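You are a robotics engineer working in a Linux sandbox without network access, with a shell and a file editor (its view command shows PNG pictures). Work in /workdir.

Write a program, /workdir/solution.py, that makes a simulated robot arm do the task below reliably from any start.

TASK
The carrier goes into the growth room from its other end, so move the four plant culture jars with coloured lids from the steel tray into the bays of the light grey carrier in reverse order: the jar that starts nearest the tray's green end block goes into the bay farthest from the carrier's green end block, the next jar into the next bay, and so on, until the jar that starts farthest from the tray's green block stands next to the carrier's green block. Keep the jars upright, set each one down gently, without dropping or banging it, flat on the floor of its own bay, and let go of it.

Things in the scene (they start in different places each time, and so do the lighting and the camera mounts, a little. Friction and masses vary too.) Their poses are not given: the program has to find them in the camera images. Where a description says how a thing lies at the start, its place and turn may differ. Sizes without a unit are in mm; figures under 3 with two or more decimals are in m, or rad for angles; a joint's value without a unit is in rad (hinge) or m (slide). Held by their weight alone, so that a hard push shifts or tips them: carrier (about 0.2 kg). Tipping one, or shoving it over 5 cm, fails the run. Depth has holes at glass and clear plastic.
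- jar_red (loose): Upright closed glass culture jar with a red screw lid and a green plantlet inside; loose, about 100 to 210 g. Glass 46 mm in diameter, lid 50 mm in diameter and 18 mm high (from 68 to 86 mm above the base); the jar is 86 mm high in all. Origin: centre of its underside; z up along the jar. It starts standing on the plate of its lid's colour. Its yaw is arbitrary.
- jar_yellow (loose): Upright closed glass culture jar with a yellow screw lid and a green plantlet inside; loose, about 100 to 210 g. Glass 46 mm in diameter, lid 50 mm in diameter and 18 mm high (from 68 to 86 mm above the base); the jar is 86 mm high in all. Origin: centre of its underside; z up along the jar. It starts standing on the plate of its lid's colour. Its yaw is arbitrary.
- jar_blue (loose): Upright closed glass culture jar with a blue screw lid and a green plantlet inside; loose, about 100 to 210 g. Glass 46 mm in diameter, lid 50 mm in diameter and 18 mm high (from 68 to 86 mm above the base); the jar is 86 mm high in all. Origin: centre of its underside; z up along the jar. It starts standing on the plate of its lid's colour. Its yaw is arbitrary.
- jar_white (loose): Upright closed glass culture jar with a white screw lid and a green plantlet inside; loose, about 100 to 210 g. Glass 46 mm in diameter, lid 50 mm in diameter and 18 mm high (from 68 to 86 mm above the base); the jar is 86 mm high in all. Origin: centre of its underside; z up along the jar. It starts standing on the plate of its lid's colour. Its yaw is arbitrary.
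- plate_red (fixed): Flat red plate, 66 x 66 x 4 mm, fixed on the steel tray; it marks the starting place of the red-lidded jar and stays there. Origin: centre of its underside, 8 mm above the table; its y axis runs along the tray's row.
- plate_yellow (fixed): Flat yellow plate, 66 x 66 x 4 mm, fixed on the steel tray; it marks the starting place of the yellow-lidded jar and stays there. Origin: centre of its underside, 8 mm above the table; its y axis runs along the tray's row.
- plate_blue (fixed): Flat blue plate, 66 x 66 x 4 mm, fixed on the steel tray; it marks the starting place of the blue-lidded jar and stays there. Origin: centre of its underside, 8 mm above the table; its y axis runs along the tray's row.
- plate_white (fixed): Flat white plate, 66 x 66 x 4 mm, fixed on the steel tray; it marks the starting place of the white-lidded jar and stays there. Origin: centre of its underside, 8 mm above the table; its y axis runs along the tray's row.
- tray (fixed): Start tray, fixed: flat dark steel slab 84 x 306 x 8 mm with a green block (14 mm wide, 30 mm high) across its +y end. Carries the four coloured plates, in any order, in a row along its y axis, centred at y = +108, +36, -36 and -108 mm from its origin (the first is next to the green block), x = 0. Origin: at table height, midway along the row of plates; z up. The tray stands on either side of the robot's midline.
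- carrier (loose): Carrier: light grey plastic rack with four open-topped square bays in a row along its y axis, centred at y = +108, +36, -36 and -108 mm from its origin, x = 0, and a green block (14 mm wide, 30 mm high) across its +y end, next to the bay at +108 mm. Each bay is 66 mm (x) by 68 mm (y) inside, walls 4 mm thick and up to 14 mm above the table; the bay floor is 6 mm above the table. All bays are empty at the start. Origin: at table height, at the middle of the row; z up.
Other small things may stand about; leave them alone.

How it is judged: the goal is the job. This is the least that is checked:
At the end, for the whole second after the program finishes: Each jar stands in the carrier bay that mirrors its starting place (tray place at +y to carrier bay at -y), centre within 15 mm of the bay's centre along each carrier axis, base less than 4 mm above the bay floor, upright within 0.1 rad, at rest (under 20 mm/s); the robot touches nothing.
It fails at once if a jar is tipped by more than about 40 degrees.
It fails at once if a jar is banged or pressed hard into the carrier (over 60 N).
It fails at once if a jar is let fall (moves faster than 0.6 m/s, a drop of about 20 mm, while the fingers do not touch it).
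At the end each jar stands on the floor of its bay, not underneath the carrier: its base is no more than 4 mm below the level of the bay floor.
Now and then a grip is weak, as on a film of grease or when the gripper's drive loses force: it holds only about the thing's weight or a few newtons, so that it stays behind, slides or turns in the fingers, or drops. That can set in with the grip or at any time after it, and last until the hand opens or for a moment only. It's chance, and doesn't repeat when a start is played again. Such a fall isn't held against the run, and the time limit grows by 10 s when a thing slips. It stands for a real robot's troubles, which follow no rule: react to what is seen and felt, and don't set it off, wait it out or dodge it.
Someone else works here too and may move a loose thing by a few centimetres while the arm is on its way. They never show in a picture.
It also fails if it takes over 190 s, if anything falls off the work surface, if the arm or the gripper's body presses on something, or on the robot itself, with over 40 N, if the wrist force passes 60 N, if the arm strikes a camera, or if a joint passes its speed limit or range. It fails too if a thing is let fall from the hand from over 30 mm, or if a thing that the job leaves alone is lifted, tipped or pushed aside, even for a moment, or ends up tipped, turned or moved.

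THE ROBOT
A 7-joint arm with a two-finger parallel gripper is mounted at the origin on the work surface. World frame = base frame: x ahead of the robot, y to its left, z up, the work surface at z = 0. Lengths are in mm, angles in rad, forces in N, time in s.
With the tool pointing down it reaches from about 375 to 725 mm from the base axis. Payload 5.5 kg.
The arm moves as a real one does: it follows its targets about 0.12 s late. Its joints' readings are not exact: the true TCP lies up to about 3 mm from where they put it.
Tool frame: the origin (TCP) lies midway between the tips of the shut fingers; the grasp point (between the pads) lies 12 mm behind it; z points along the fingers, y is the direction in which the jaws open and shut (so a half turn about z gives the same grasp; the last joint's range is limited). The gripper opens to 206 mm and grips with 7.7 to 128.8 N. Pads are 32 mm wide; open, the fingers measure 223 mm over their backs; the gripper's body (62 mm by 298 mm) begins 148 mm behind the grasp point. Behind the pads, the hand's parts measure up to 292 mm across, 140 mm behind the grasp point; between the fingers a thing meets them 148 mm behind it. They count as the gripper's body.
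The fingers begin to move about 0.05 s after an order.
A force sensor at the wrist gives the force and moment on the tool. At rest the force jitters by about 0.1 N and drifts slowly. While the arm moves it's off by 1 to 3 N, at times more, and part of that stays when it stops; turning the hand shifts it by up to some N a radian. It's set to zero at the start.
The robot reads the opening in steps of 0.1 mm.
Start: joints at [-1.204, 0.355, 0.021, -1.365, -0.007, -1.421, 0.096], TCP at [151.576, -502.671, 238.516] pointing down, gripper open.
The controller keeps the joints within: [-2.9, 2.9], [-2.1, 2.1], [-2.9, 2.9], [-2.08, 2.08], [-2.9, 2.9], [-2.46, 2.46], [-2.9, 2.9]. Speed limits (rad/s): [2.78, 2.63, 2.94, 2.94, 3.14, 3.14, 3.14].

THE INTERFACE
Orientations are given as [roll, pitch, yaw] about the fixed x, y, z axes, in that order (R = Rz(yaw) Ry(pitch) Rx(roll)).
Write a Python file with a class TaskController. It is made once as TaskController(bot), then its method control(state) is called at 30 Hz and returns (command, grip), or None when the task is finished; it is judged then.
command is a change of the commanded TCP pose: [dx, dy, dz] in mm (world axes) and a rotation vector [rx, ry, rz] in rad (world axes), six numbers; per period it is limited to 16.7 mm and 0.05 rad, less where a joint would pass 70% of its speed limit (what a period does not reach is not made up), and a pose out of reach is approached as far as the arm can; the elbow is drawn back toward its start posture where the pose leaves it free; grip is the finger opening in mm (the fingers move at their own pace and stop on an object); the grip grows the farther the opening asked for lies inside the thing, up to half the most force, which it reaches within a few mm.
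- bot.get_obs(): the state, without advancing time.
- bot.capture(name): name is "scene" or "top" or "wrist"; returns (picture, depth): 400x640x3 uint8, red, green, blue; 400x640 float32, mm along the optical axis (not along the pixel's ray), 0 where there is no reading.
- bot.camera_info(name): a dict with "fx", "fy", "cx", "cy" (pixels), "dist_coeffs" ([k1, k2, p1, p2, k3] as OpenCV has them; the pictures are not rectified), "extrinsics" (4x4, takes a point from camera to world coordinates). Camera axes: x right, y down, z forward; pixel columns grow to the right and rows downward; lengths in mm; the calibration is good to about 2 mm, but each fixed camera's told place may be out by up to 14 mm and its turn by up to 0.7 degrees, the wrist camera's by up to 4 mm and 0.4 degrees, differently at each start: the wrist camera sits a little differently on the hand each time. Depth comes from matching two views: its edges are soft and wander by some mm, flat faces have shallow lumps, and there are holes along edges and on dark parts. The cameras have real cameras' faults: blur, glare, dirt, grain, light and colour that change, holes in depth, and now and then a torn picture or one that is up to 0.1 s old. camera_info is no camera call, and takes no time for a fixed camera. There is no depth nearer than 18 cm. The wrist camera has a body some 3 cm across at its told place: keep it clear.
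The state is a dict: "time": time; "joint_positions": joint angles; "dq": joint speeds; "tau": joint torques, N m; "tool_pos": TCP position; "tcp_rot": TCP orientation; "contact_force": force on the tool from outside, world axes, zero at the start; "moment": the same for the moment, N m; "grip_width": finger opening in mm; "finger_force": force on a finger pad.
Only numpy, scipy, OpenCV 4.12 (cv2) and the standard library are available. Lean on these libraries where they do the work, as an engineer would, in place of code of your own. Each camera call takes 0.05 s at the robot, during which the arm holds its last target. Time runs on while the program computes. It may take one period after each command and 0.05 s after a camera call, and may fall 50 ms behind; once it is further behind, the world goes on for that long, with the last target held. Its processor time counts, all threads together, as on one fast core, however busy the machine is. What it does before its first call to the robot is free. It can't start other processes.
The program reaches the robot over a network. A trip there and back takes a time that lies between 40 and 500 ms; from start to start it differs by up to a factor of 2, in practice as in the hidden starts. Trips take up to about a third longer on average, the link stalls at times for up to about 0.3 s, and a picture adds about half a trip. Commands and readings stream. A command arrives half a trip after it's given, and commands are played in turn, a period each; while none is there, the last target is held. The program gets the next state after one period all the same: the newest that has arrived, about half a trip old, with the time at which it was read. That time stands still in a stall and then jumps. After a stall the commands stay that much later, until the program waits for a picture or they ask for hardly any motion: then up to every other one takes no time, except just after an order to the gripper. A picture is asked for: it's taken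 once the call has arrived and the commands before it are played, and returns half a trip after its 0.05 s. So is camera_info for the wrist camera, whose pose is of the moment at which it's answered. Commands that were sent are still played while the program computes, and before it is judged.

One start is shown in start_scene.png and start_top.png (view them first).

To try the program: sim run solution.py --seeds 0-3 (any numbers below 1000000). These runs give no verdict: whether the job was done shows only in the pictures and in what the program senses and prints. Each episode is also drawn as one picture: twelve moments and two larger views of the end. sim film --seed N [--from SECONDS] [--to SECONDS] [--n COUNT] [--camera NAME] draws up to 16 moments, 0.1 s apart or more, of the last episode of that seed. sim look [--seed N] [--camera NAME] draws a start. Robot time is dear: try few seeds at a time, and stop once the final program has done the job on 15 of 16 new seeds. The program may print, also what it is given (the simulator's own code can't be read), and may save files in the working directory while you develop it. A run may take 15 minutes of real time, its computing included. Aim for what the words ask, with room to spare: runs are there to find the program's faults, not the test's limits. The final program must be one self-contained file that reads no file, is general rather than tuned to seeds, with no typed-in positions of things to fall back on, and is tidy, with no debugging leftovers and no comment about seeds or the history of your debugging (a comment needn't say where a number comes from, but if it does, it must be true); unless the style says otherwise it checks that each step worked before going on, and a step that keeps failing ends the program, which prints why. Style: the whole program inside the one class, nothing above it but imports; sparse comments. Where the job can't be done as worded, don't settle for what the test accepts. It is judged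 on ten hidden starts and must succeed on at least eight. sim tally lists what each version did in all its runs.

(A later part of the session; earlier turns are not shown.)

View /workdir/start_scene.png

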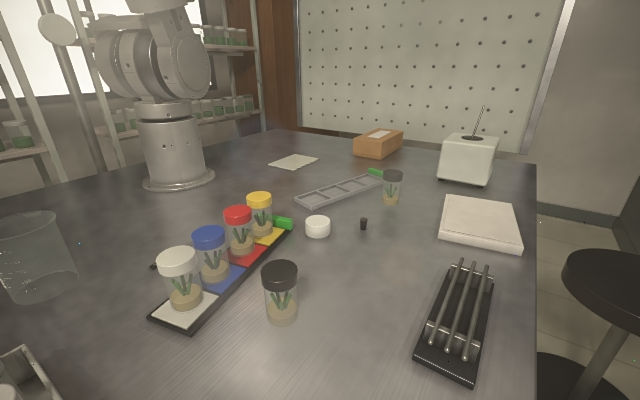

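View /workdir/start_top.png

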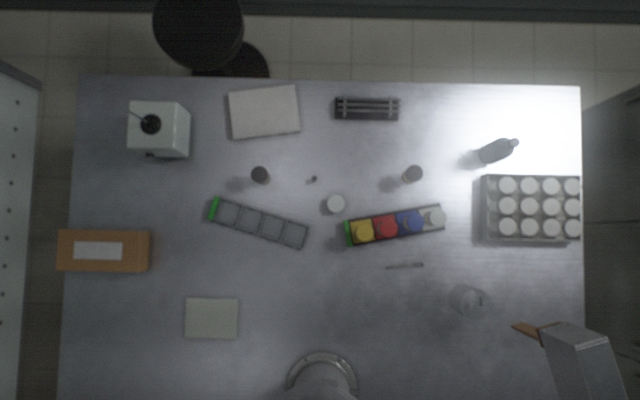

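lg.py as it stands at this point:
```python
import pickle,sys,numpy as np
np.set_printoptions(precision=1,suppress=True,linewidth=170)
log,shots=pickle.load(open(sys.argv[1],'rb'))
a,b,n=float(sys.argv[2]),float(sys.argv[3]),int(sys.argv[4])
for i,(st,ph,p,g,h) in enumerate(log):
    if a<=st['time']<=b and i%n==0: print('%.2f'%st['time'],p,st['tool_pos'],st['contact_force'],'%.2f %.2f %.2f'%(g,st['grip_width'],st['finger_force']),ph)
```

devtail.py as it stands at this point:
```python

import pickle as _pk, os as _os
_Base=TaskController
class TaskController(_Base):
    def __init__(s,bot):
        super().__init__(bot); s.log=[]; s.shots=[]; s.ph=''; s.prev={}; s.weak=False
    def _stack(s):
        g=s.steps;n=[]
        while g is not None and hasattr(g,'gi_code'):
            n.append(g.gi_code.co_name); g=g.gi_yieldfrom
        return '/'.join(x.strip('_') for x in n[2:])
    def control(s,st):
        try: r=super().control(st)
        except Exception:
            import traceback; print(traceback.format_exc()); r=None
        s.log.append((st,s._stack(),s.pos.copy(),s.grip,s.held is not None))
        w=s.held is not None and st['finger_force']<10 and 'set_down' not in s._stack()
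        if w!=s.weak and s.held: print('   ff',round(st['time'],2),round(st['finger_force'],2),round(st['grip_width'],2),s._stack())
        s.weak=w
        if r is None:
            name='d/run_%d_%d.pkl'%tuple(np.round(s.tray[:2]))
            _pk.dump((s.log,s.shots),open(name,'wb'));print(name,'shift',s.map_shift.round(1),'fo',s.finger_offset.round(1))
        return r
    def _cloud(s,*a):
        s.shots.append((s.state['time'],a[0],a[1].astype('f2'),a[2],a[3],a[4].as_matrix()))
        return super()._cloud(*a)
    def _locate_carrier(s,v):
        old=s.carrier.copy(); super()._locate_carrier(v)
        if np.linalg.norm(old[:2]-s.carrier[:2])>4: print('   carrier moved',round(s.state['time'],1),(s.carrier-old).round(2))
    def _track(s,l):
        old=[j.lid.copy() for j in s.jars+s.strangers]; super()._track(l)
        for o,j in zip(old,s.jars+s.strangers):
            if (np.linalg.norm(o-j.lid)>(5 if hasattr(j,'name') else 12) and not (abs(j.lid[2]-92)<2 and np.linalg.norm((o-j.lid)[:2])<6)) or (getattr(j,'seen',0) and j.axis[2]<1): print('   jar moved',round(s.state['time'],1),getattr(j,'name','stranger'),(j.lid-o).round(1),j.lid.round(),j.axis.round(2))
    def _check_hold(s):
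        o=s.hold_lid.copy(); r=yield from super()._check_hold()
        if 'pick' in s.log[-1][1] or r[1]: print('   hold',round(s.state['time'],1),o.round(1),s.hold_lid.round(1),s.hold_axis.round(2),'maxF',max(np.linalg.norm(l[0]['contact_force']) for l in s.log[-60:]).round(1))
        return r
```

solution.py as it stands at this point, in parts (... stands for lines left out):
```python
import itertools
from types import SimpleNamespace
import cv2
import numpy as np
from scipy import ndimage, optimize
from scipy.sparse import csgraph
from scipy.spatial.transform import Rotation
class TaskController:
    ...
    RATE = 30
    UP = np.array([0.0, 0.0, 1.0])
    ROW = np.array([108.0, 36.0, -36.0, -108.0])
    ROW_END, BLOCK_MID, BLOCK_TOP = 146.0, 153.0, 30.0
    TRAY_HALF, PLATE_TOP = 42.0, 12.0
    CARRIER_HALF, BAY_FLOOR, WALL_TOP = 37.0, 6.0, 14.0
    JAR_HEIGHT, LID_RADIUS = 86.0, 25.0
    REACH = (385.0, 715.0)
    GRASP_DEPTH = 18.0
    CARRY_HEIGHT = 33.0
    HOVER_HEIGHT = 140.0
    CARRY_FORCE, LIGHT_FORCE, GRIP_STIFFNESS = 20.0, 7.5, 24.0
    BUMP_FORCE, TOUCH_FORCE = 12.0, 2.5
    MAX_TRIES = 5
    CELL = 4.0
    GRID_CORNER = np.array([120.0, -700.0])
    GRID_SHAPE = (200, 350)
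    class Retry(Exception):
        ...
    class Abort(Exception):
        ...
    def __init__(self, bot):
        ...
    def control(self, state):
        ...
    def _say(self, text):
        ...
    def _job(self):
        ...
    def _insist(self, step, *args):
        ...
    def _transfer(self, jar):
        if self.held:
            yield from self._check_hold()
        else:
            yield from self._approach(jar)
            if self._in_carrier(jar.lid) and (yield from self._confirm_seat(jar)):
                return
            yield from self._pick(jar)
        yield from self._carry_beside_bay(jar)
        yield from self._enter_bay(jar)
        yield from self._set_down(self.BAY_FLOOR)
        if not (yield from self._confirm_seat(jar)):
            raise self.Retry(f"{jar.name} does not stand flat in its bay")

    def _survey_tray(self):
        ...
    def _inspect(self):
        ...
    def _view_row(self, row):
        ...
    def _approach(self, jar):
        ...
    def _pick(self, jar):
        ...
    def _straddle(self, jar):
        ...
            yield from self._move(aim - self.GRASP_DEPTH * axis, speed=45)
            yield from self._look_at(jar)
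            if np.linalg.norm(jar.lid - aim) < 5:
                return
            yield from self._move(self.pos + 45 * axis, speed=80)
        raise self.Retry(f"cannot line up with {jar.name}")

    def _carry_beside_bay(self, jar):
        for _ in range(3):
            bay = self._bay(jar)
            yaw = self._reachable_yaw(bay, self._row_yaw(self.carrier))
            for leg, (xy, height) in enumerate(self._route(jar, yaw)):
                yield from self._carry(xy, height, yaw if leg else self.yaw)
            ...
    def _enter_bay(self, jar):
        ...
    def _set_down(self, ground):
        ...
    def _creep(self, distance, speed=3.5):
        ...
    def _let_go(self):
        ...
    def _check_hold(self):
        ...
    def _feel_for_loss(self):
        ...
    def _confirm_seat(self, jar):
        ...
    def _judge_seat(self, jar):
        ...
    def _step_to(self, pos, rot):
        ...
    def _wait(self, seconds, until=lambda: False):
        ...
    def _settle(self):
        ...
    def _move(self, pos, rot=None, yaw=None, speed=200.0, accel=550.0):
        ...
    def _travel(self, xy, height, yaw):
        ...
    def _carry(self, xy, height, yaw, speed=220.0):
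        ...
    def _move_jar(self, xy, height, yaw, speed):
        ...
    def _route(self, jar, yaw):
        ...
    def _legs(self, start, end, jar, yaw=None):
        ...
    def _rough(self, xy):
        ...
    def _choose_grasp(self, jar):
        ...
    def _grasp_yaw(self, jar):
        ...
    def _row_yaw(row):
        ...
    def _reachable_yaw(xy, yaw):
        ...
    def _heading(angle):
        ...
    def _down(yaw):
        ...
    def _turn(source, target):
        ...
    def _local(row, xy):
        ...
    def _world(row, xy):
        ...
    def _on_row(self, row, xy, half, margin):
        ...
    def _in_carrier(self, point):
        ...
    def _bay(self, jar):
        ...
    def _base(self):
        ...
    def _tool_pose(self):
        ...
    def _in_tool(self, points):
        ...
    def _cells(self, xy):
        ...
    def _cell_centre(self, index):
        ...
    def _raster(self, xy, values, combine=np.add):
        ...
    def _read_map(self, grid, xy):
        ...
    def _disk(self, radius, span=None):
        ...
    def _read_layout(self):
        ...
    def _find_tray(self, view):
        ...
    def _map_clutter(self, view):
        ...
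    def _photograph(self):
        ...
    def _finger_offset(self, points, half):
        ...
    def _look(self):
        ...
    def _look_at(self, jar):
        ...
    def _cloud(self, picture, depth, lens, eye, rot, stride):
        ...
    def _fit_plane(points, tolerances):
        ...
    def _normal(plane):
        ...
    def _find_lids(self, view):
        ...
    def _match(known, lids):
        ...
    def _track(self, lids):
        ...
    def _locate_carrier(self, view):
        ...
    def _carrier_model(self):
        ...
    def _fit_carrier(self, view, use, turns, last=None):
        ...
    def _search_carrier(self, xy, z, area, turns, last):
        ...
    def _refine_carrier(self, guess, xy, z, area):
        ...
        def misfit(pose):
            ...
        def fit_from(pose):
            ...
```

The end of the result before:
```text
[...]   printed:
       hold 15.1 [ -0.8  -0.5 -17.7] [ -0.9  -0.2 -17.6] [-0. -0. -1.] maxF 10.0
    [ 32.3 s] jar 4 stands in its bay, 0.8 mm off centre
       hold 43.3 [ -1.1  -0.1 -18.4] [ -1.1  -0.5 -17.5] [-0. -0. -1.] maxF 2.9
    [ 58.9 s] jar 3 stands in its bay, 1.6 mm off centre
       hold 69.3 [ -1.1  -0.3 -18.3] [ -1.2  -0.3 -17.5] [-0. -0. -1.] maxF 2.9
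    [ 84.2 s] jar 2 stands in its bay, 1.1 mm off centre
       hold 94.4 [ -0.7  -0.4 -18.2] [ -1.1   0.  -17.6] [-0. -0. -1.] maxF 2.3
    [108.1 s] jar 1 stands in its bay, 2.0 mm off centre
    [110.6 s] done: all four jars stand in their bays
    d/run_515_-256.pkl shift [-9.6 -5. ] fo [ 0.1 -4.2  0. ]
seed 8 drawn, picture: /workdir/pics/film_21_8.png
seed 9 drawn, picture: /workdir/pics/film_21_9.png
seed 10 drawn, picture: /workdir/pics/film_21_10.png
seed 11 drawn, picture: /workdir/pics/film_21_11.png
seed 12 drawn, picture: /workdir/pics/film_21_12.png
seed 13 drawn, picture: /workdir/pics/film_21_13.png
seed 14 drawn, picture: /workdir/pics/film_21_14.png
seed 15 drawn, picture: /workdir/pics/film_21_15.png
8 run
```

```bash
cd /workdir; cat > chk.py <<'E'
import pickle,glob,numpy as np,cv2
from scipy import ndimage
from solution import TaskController as T
from scipy.spatial.transform import Rotation
np.set_printoptions(precision=0,suppress=True,linewidth=150)
ims=[]
for f in sorted(glob.glob('d/run*.pkl')):
    log,shots=pickle.load(open(f,'rb'));c=T(None)
    V=[c._cloud(p,d.astype('f4'),l,e,Rotation.from_matrix(R),1 if i==0 else 2) for i,(t,p,d,l,e,R) in enumerate(shots)]
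    top=c._raster(V[0].xyz[:,:2],V[0].xyz[:,2]*(V[0].xyz[:,2]<230),np.maximum)
    w=np.zeros(c.GRID_SHAPE,'f4')
    for v in V[1:]:
        m=(abs(v.xyz[:,2]-28)<10)|(abs(v.xyz[:,2]-86)<2)
        w=np.maximum(w,c._raster(v.xyz[m,:2],v.area[m])/16)
    im=np.dstack([np.clip(top*6,0,255),np.clip(top*6,0,255)*.5,(w>.7)*255]).astype('u1')[30:190,55:295]
    ims.append(cv2.resize(im,None,fx=2,fy=2,interpolation=0))
    tall=V[0].xyz[(V[0].xyz[:,0]>550)&(V[0].xyz[:,2]>140)]
    print(f,[tall[(tall[:,1]*s>0)][np.argmax(tall[tall[:,1]*s>0][:,2])] for s in(-1,1) if (tall[:,1]*s>0).any()])
cv2.imwrite('v.png',np.vstack([np.hstack(ims[i:i+4]) for i in range(0,16,4)]))
E
python3 chk.py
cat > fault.py <<'E'

_Dev=TaskController
class TaskController(_Dev):
    # dev only: let the jar fall at chosen spots, and spoil beliefs
    def __init__(s,bot):
        super().__init__(bot); s.done=set(); s.drop=0; s.t0=None
    def control(s,st):
        r=super().control(st)
        if r is None: return r
        ph=s._stack()
        if s.held is not None and s.held.name not in s.done and not s.drop:
            n=s.held.name; b=s._base()[:2]
            lt=s._local(s.tray,b); lc=s._local(s.carrier,b)
            go={'jar 4':'carry_beside' in ph and not s._rough(b) and np.linalg.norm(b-s._bay(s.held))<230 and np.linalg.norm(r[0][:2])>4,
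                'jar 3':'enter_bay' in ph and abs(lc[0])<EDGE2,
                'jar 2':'carry_beside' in ph and abs(lt[0])>EDGE1,'jar 1':False}[n]
            if go: s.done.add(n); s.drop=6; print('  DROP',n,round(st['time'],1),lt.round(),lc.round())
        if s.drop:
            s.drop-=1; return r[0],52.
        return r
    def _pick(s,jar):
        yield from super()._pick(jar)
        if jar.name=='jar 1' and 'c' not in s.done:
            s.done.add('c'); s.carrier=s.carrier+[25,-30,0.1]; print('  spoil carrier')
    def _approach(s,jar):
        if jar.name=='jar 1' and 'j' not in s.done:
            s.done.add('j'); jar.lid=jar.lid+[30,-25,0]; print('  spoil jar')
        yield from super()._approach(jar)
E
sed -i "s/if 'pick' in s.log\[-1\]\[1\] or r\[1\]/if r[1]/; s/(getattr(j,'seen',0) and/(hasattr(j,'name') and j.seen and/" devtail.py
(cat solution.py devtail.py fault.py; echo "EDGE1,EDGE2=35,45") > dev.py; sim run dev.py --seeds 16-18
```

View /workdir/v.png

```text
d/run_452_192.pkl [array([ 752., -508.,  175.]), array([787., 546., 200.])]
d/run_459_-205.pkl [array([ 739., -518.,  175.]), array([729., 560., 201.])]
d/run_472_-253.pkl [array([ 712., -499.,  173.]), array([730., 517., 196.])]
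d/run_480_261.pkl [array([ 732., -471.,  174.]), array([788., 571., 196.])]
d/run_496_233.pkl [array([ 757., -481.,  173.]), array([743., 542., 193.])]
d/run_500_236.pkl [array([ 794., -470.,  174.]), array([714., 567., 194.])]
d/run_507_-225.pkl [array([ 732., -450.,  173.]), array([765., 501., 201.])]
d/run_515_-256.pkl [array([ 805., -416.,  174.]), array([769., 548., 190.])]
d/run_515_171.pkl [array([ 784., -505.,  172.]), array([795., 499., 202.])]
d/run_516_-233.pkl [array([ 745., -458.,  175.]), array([779., 586., 196.])]
d/run_524_198.pkl [array([ 736., -479.,  173.]), array([760., 489., 200.])]
d/run_537_238.pkl [array([ 729., -498.,  174.]), array([806., 549., 195.])]
d/run_541_-228.pkl [array([ 773., -454.,  174.]), array([911., 907., 190.])]
d/run_542_-251.pkl [array([ 770., -496.,  172.]), array([781., 505., 199.])]
d/run_555_252.pkl [array([ 729., -508.,  175.]), array([781., 570., 201.])]
d/run_592_-223.pkl [array([ 725., -501.,  174.]), array([707., 556., 196.])]
seed 16: ran (69.63 s, 1.26 s of it while the program computed)
  peaks (forces smoothed over 0.04 s; joint_speed as a share of its limit): {'wrist_N': 19.94, 'joint_speed': 0.33}
  printed:
      DROP jar 4 15.7 [  17. -175.] [ 88. 256.]
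       ff 16.17 0.0 50.27 transfer/carry_beside_bay/carry/move_jar/move
    [ 17.1 s] trying again: jar 4 slipped out of the hand
       jar moved 19.3 jar 4 [-7.8 43.6  0.1] [534. -22.  86.] [0. 0. 1.]
    [ 37.1 s] jar 4 stands in its bay, 3.4 mm off centre
      DROP jar 3 52.7 [ -46. -427.] [-44.  36.]
       ff 53.13 0.0 50.57 transfer/enter_bay/carry/move_jar/move
    [ 56.3 s] trying again: jar 3 is felt but not seen in the hand
    [ 59.2 s] trying again: jar 3 is felt but not seen in the hand
    [ 62.2 s] trying again: jar 3 is felt but not seen in the hand
    [ 65.2 s] trying again: jar 3 is felt but not seen in the hand
    [ 68.1 s] trying again: jar 3 is felt but not seen in the hand
    [ 68.1 s] stopped, job not done: 5 tries failed, the last because jar 3 is felt but not seen in the hand
    d/run_531_163.pkl shift [8.7 2.2] fo [-2.6 -1.3  0. ]
seed 17: ran (39.37 s, 1.09 s of it while the program computed)
  peaks (forces smoothed over 0.04 s; joint_speed as a share of its limit): {'wrist_N': 2.29, 'joint_speed': 0.29}
  printed:
      DROP jar 4 19.2 [-211.  306.] [ -78. -108.]
       ff 19.77 0.0 50.71 transfer/carry_beside_bay/carry/move_jar/move
    [ 20.7 s] trying again: jar 4 slipped out of the hand
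    [ 24.8 s] trying again: jar 4 is not seen standing anywhere near
    [ 29.1 s] trying again: jar 4 is not seen standing anywhere near
    [ 33.5 s] trying again: jar 4 is not seen standing anywhere near
    [ 37.8 s] trying again: jar 4 is not seen standing anywhere near
    [ 37.8 s] stopped, job not done: 5 tries failed, the last because jar 4 is not seen standing anywhere near
    d/run_585_-217.pkl shift [  6.2 -10.1] fo [ 1.4 -2.   0. ]
seed 18: ran (73.16 s, 1.4 s of it while the program computed)
  peaks (forces smoothed over 0.04 s; joint_speed as a share of its limit): {'wrist_N': 14.74, 'joint_speed': 0.34}
  printed:
      DROP jar 4 16.3 [  39. -173.] [ 89. 289.]
       ff 16.74 3.77 49.83 transfer/carry_beside_bay/carry/move_jar/move
    [ 17.7 s] trying again: jar 4 slipped out of the hand
       jar moved 19.9 jar 4 [-16.8  48.3  -0.5] [538.  68.  86.] [0. 0. 1.]
    [ 37.9 s] jar 4 stands in its bay, 2.2 mm off centre
      DROP jar 3 53.7 [  -7. -456.] [-41.  36.]
       ff 54.11 0.0 50.13 transfer/enter_bay/carry/move_jar/move
    [ 55.9 s] trying again: jar 3 slipped out of the hand
    [ 59.6 s] trying again: jar 3 is not seen standing anywhere near
    [ 63.6 s] trying again: jar 3 is not seen standing anywhere near
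    [ 67.6 s] trying again: jar 3 is not seen standing anywhere near
    [ 71.6 s] trying again: jar 3 is not seen standing anywhere near
    [ 71.6 s] stopped, job not done: 5 tries failed, the last because jar 3 is not seen standing anywhere near
    d/run_546_253.pkl shift [-3.5  2.7] fo [-2.9  0.5  0. ]
seed 16 drawn, picture: /workdir/pics/film_24_16.png
seed 17 drawn, picture: /workdir/pics/film_24_17.png
seed 18 drawn, picture: /workdir/pics/film_24_18.png
3 run
```

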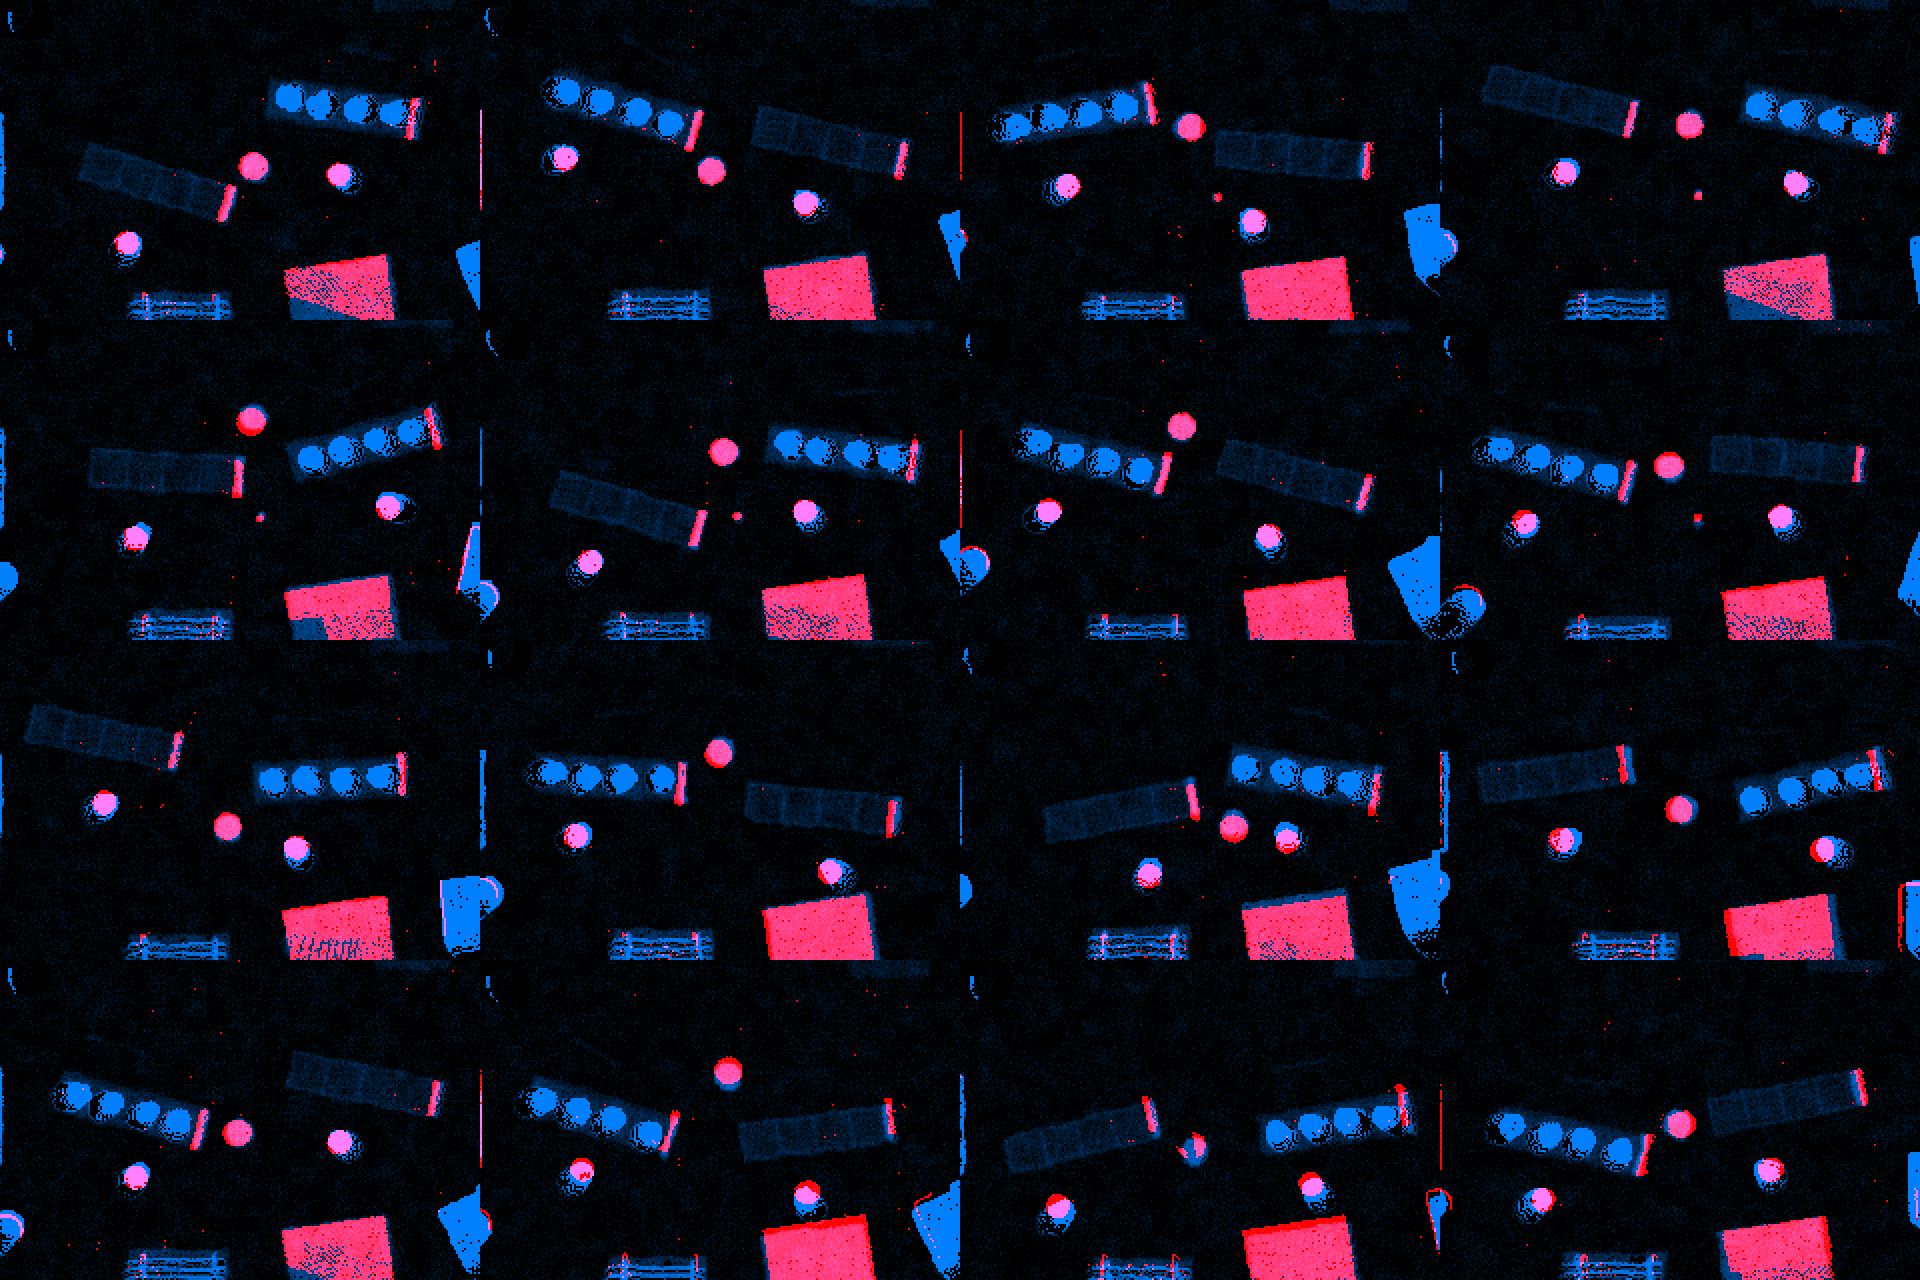

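```bash
cd /workdir; sim film --seed 17 --from 19.2 --to 20.7 --n 12 --camera wrist; sim film --seed 18 --from 53.8 --to 55.3 --n 12 --camera wrist; sim film --seed 16 --from 52.8 --to 54.3 --n 12 --camera wrist; python3 lg.py d/run_531_163.pkl 52.8 55 3
```

View /workdir/pics/film_24_16.png

View /workdir/pics/film_24_17.png

View /workdir/pics/film_24_18.png

```text
picture: /workdir/pics/part_1_17.png
picture: /workdir/pics/part_2_18.png
picture: /workdir/pics/part_3_16.png
52.80 [ 460.3 -256.3  100.9] [ 403.6 -269.2  101.5] [-0.6 -0.1 -1. ] 49.02 49.54 22.99 transfer/enter_bay/carry/move_jar/move
52.90 [ 470.  -254.2  100.9] [ 415.  -266.1  101.2] [-0.1  0.4 -1.7] 49.02 49.54 22.99 transfer/enter_bay/carry/move_jar/move
53.00 [ 478.4 -252.5  100.9] [ 427.  -263.5  101.3] [-0.8 -0.1 -1.4] 49.02 49.54 22.99 transfer/enter_bay/carry/move_jar/move
53.08 [ 485.1 -251.1  100.9] [ 436.9 -261.5  101.4] [-0.3 -0.4 -0.8] 49.02 49.54 22.99 transfer/enter_bay/carry/move_jar/move
53.20 [ 489.8 -250.1  100.9] [ 450.3 -258.8  101.4] [-2.1 -0.   1.6] 49.02 51.60 0.72 transfer/enter_bay/carry/move_jar/move
53.30 [ 492.  -249.6  100.9] [ 461.  -256.6  101.4] [-0.1  0.3 -0.1] 49.02 51.89 0.00 transfer/enter_bay/carry/move_jar/move
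53.40 [ 492.2 -249.6  100.9] [ 470.7 -254.6  101.3] [0.4 0.4 0.5] 49.02 49.54 0.34 transfer/enter_bay/check_hold/check_hold/look/photograph/wait
53.50 [ 492.2 -249.6  100.9] [ 478.8 -252.9  101.3] [-0.9 -0.4  3.9] 49.02 49.10 2.02 transfer/enter_bay/check_hold/check_hold/look/photograph/wait
53.60 [ 492.2 -249.6  100.9] [ 485.7 -251.6  101.5] [-0.3  0.2  2.5] 49.02 49.10 1.27 transfer/enter_bay/check_hold/check_hold/look/photograph/wait
53.69 [ 492.2 -249.6  100.9] [ 490.  -250.6  101.3] [-0.1  0.   0.3] 49.02 48.95 0.15 transfer/enter_bay/check_hold/check_hold/look/photograph/wait
54.38 [ 492.2 -249.6  100.9] [ 493.4 -249.1  100.8] [-0.6  1.2  8.9] 49.02 48.95 4.39 transfer/enter_bay/check_hold/check_hold/look/photograph/wait
54.48 [ 492.2 -249.6  100.9] [ 493.3 -249.3  100.8] [-0.4  1.3  9.8] 49.02 48.95 4.91 transfer/enter_bay/check_hold/check_hold/look/photograph/wait
54.58 [ 492.2 -249.6  100.9] [ 493.3 -249.3  100.8] [-0.3  1.4  9.9] 49.02 48.95 4.91 transfer/enter_bay/check_hold/check_hold/look/photograph/wait
54.68 [ 492.2 -249.6  100.9] [ 493.3 -249.3  100.8] [-0.5  1.5  9.8] 49.02 48.95 4.91 transfer/enter_bay/check_hold/check_hold/look/photograph/wait
```

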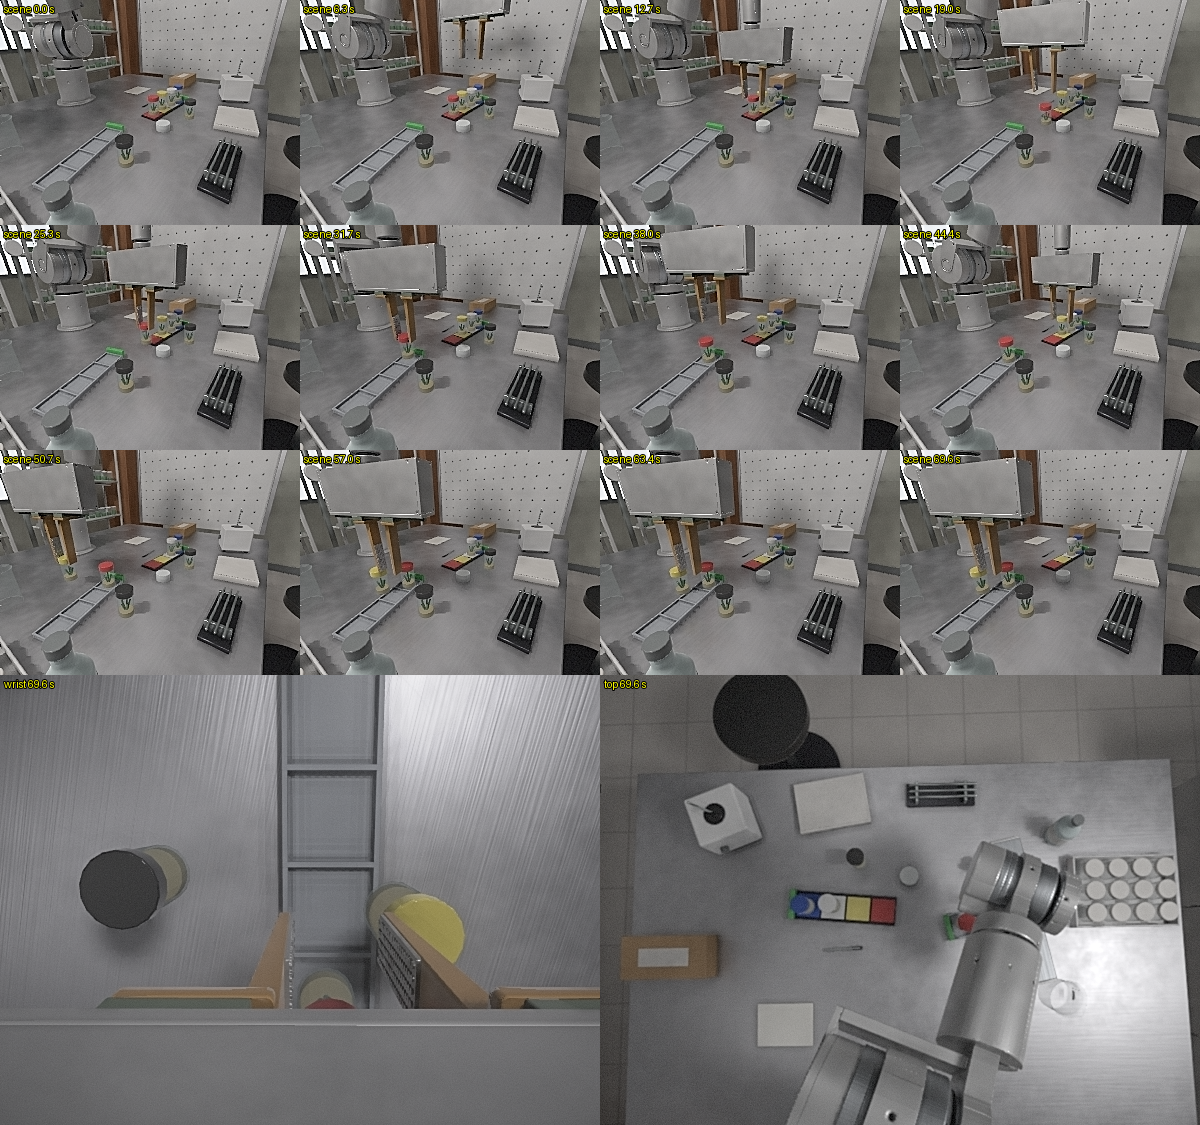

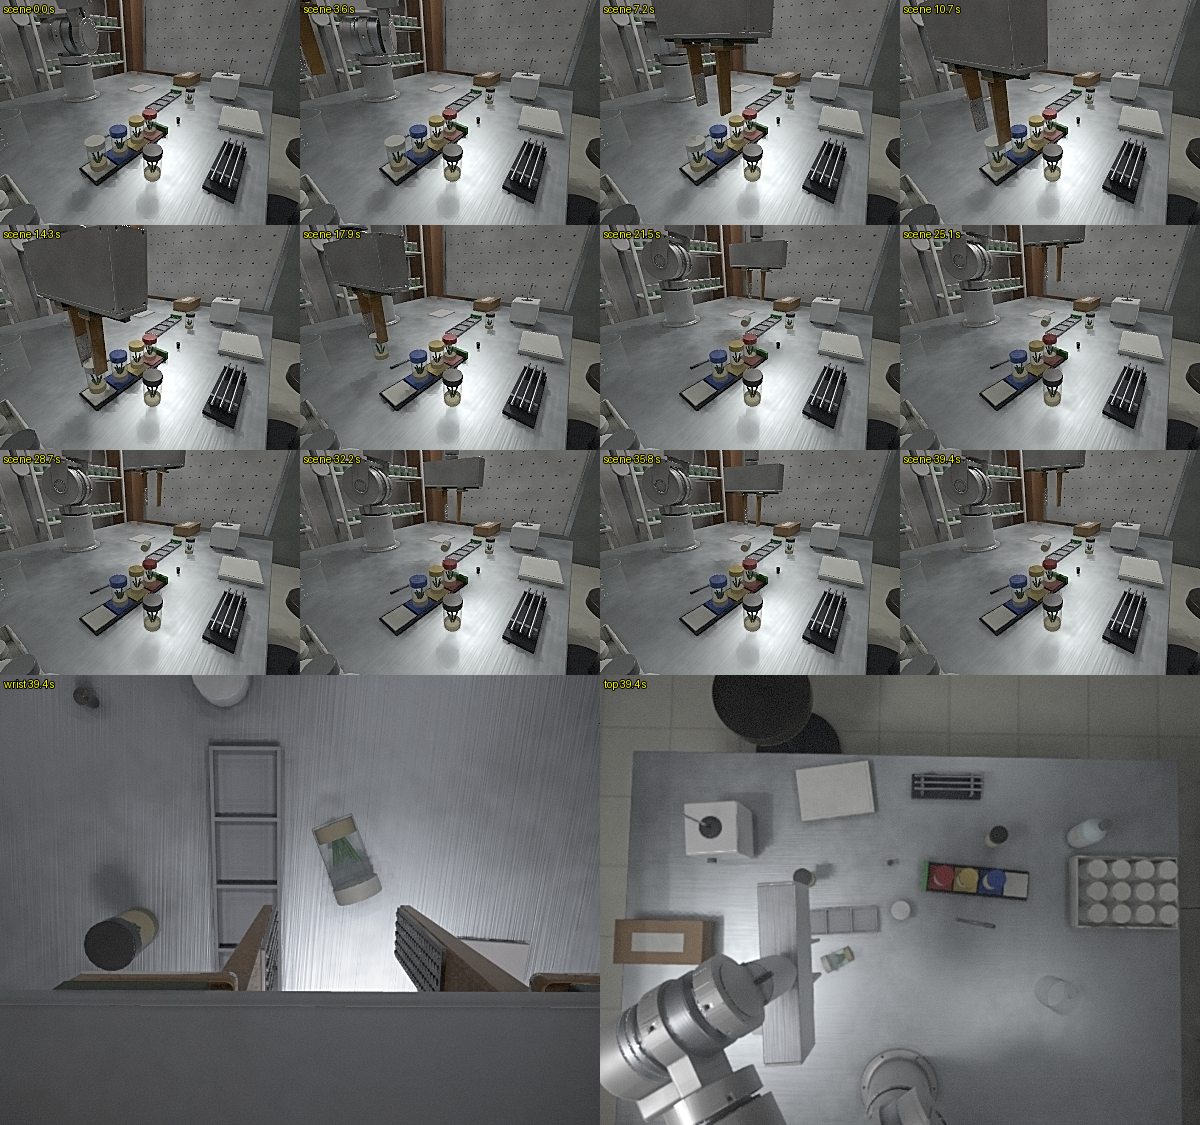

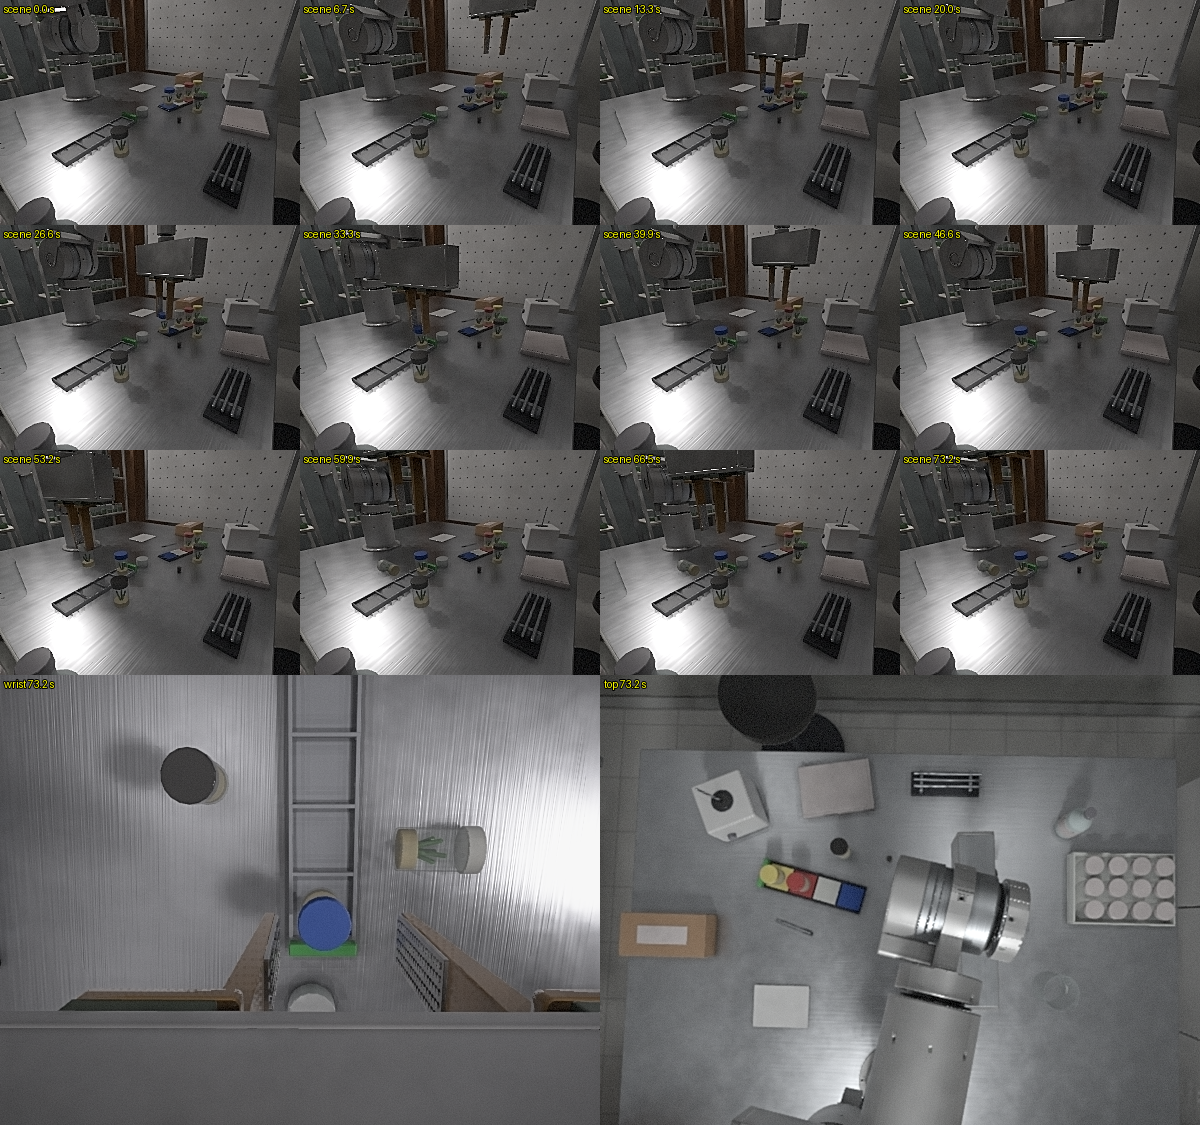

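View /workdir/pics/part_1_17.png

```bash
cd /workdir; python3 lg.py d/run_585_-217.pkl 19.2 20.6 2; sim film --seed 17 --from 19.4 --to 20.5 --n 12 --camera scene
```

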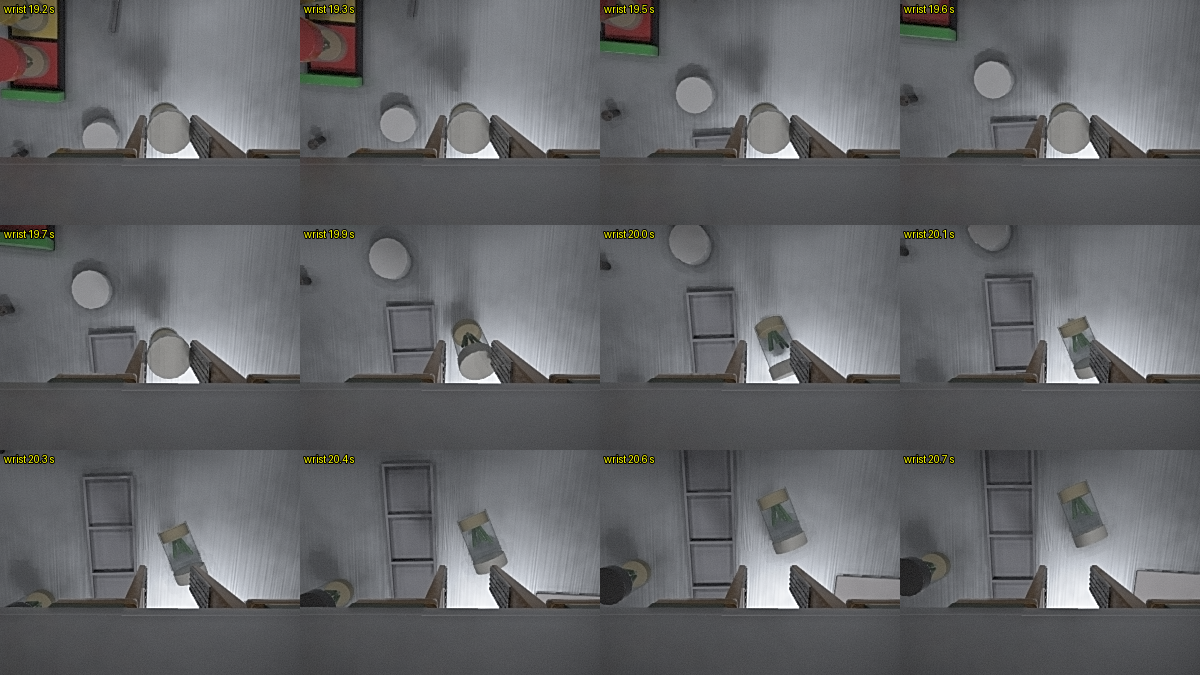

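```text
19.26 [391.9 108.2 100.9] [400.3 -21.6 101.3] [ 0.2 -0.4 -0.8] 49.02 49.54 22.93 transfer/carry_beside_bay/carry/move_jar/move
19.32 [390.8 121.9 100.9] [399.1  -7.1 101.3] [ 0.1  0.4 -0.7] 49.02 49.54 22.93 transfer/carry_beside_bay/carry/move_jar/move
19.40 [389.7 135.4 100.9] [397.8   9.3 101.3] [-0.1  0.2 -0.7] 49.02 49.54 22.93 transfer/carry_beside_bay/carry/move_jar/move
19.46 [388.7 148.6 100.9] [396.8  22.  101.3] [-0.1 -0.1 -0.6] 49.02 49.54 22.93 transfer/carry_beside_bay/carry/move_jar/move
19.53 [387.7 161.6 100.9] [395.5  38.3 101.4] [ 0.4 -0.4 -1.2] 49.02 49.54 22.93 transfer/carry_beside_bay/carry/move_jar/move
19.56 [386.7 174.2 100.9] [395.1  43.8 101.4] [ 0.8 -0.5 -0.9] 49.02 49.54 22.93 transfer/carry_beside_bay/carry/move_jar/move
19.66 [385.7 186.4 100.9] [393.3  65.3 101.3] [ 1.7  1.  -1. ] 49.02 49.54 22.92 transfer/carry_beside_bay/carry/move_jar/move
19.73 [384.8 198.3 100.9] [391.3  81.  101.2] [ 0.7  0.6 -1.2] 49.02 49.54 22.92 transfer/carry_beside_bay/carry/move_jar/move
19.79 [383.9 209.8 100.9] [389.7  93.  101.3] [ 0.3  0.1 -0.5] 49.02 51.30 0.00 transfer/carry_beside_bay/carry/move_jar/move
19.84 [383.  220.9 100.9] [389.1 103.4 101.7] [-0.2 -0.1 -0.8] 49.02 51.74 0.00 transfer/carry_beside_bay/carry/move_jar/move
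19.93 [382.2 231.5 100.9] [389.1 122.8 102.5] [-0.2 -0.2 -0.1] 49.02 51.89 0.00 transfer/carry_beside_bay/carry/move_jar/move
19.99 [381.4 241.6 100.9] [389.1 135.  102.7] [-0.2  0.2 -0.7] 49.02 49.98 0.00 transfer/carry_beside_bay/carry/move_jar/move
20.06 [380.6 251.2 100.9] [388.3 148.3 102.8] [0.  0.3 0.2] 49.02 49.24 0.00 transfer/carry_beside_bay/carry/move_jar/move
20.12 [380.6 251.2 102. ] [387.2 161.2 102.8] [ 1.   0.4 -0.5] 49.02 49.10 0.00 transfer/carry_beside_bay/carry/move_jar/move/feel_for_loss/move
20.18 [380.6 251.2 104.9] [386.3 172.2 102.7] [1.2 0.1 0.6] 49.02 49.10 0.00 transfer/carry_beside_bay/carry/move_jar/move/feel_for_loss/move
20.25 [380.6 251.2 109.2] [385.3 184.5 102.7] [1.3 0.3 1.2] 49.02 48.95 0.00 transfer/carry_beside_bay/carry/move_jar/move/feel_for_loss/move
20.31 [380.6 251.2 114.3] [384.4 195.  102.7] [0.2 0.7 0.8] 49.02 48.95 0.00 transfer/carry_beside_bay/carry/move_jar/move/feel_for_loss/move
20.40 [380.6 251.2 119.8] [383.2 210.8 102.8] [ 0.4 -0.7  0.6] 49.02 48.95 0.00 transfer/carry_beside_bay/carry/move_jar/move/feel_for_loss/move
20.43 [380.6 251.2 125.2] [382.8 216.4 102.8] [ 1.  -0.1  0.2] 49.02 48.95 0.00 transfer/carry_beside_bay/carry/move_jar/move/feel_for_loss/move
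20.53 [380.6 251.2 129.9] [381.5 232.3 102.9] [ 1.  -0.2  0.5] 49.02 48.95 0.00 transfer/carry_beside_bay/carry/move_jar/move/feel_for_loss/move
20.59 [380.6 251.2 133.6] [380.8 240.8 102.8] [ 0.5 -0.   0.9] 49.02 48.95 0.00 transfer/carry_beside_bay/carry/move_jar/move/feel_for_loss/move
picture: /workdir/pics/part_4_17.png
```

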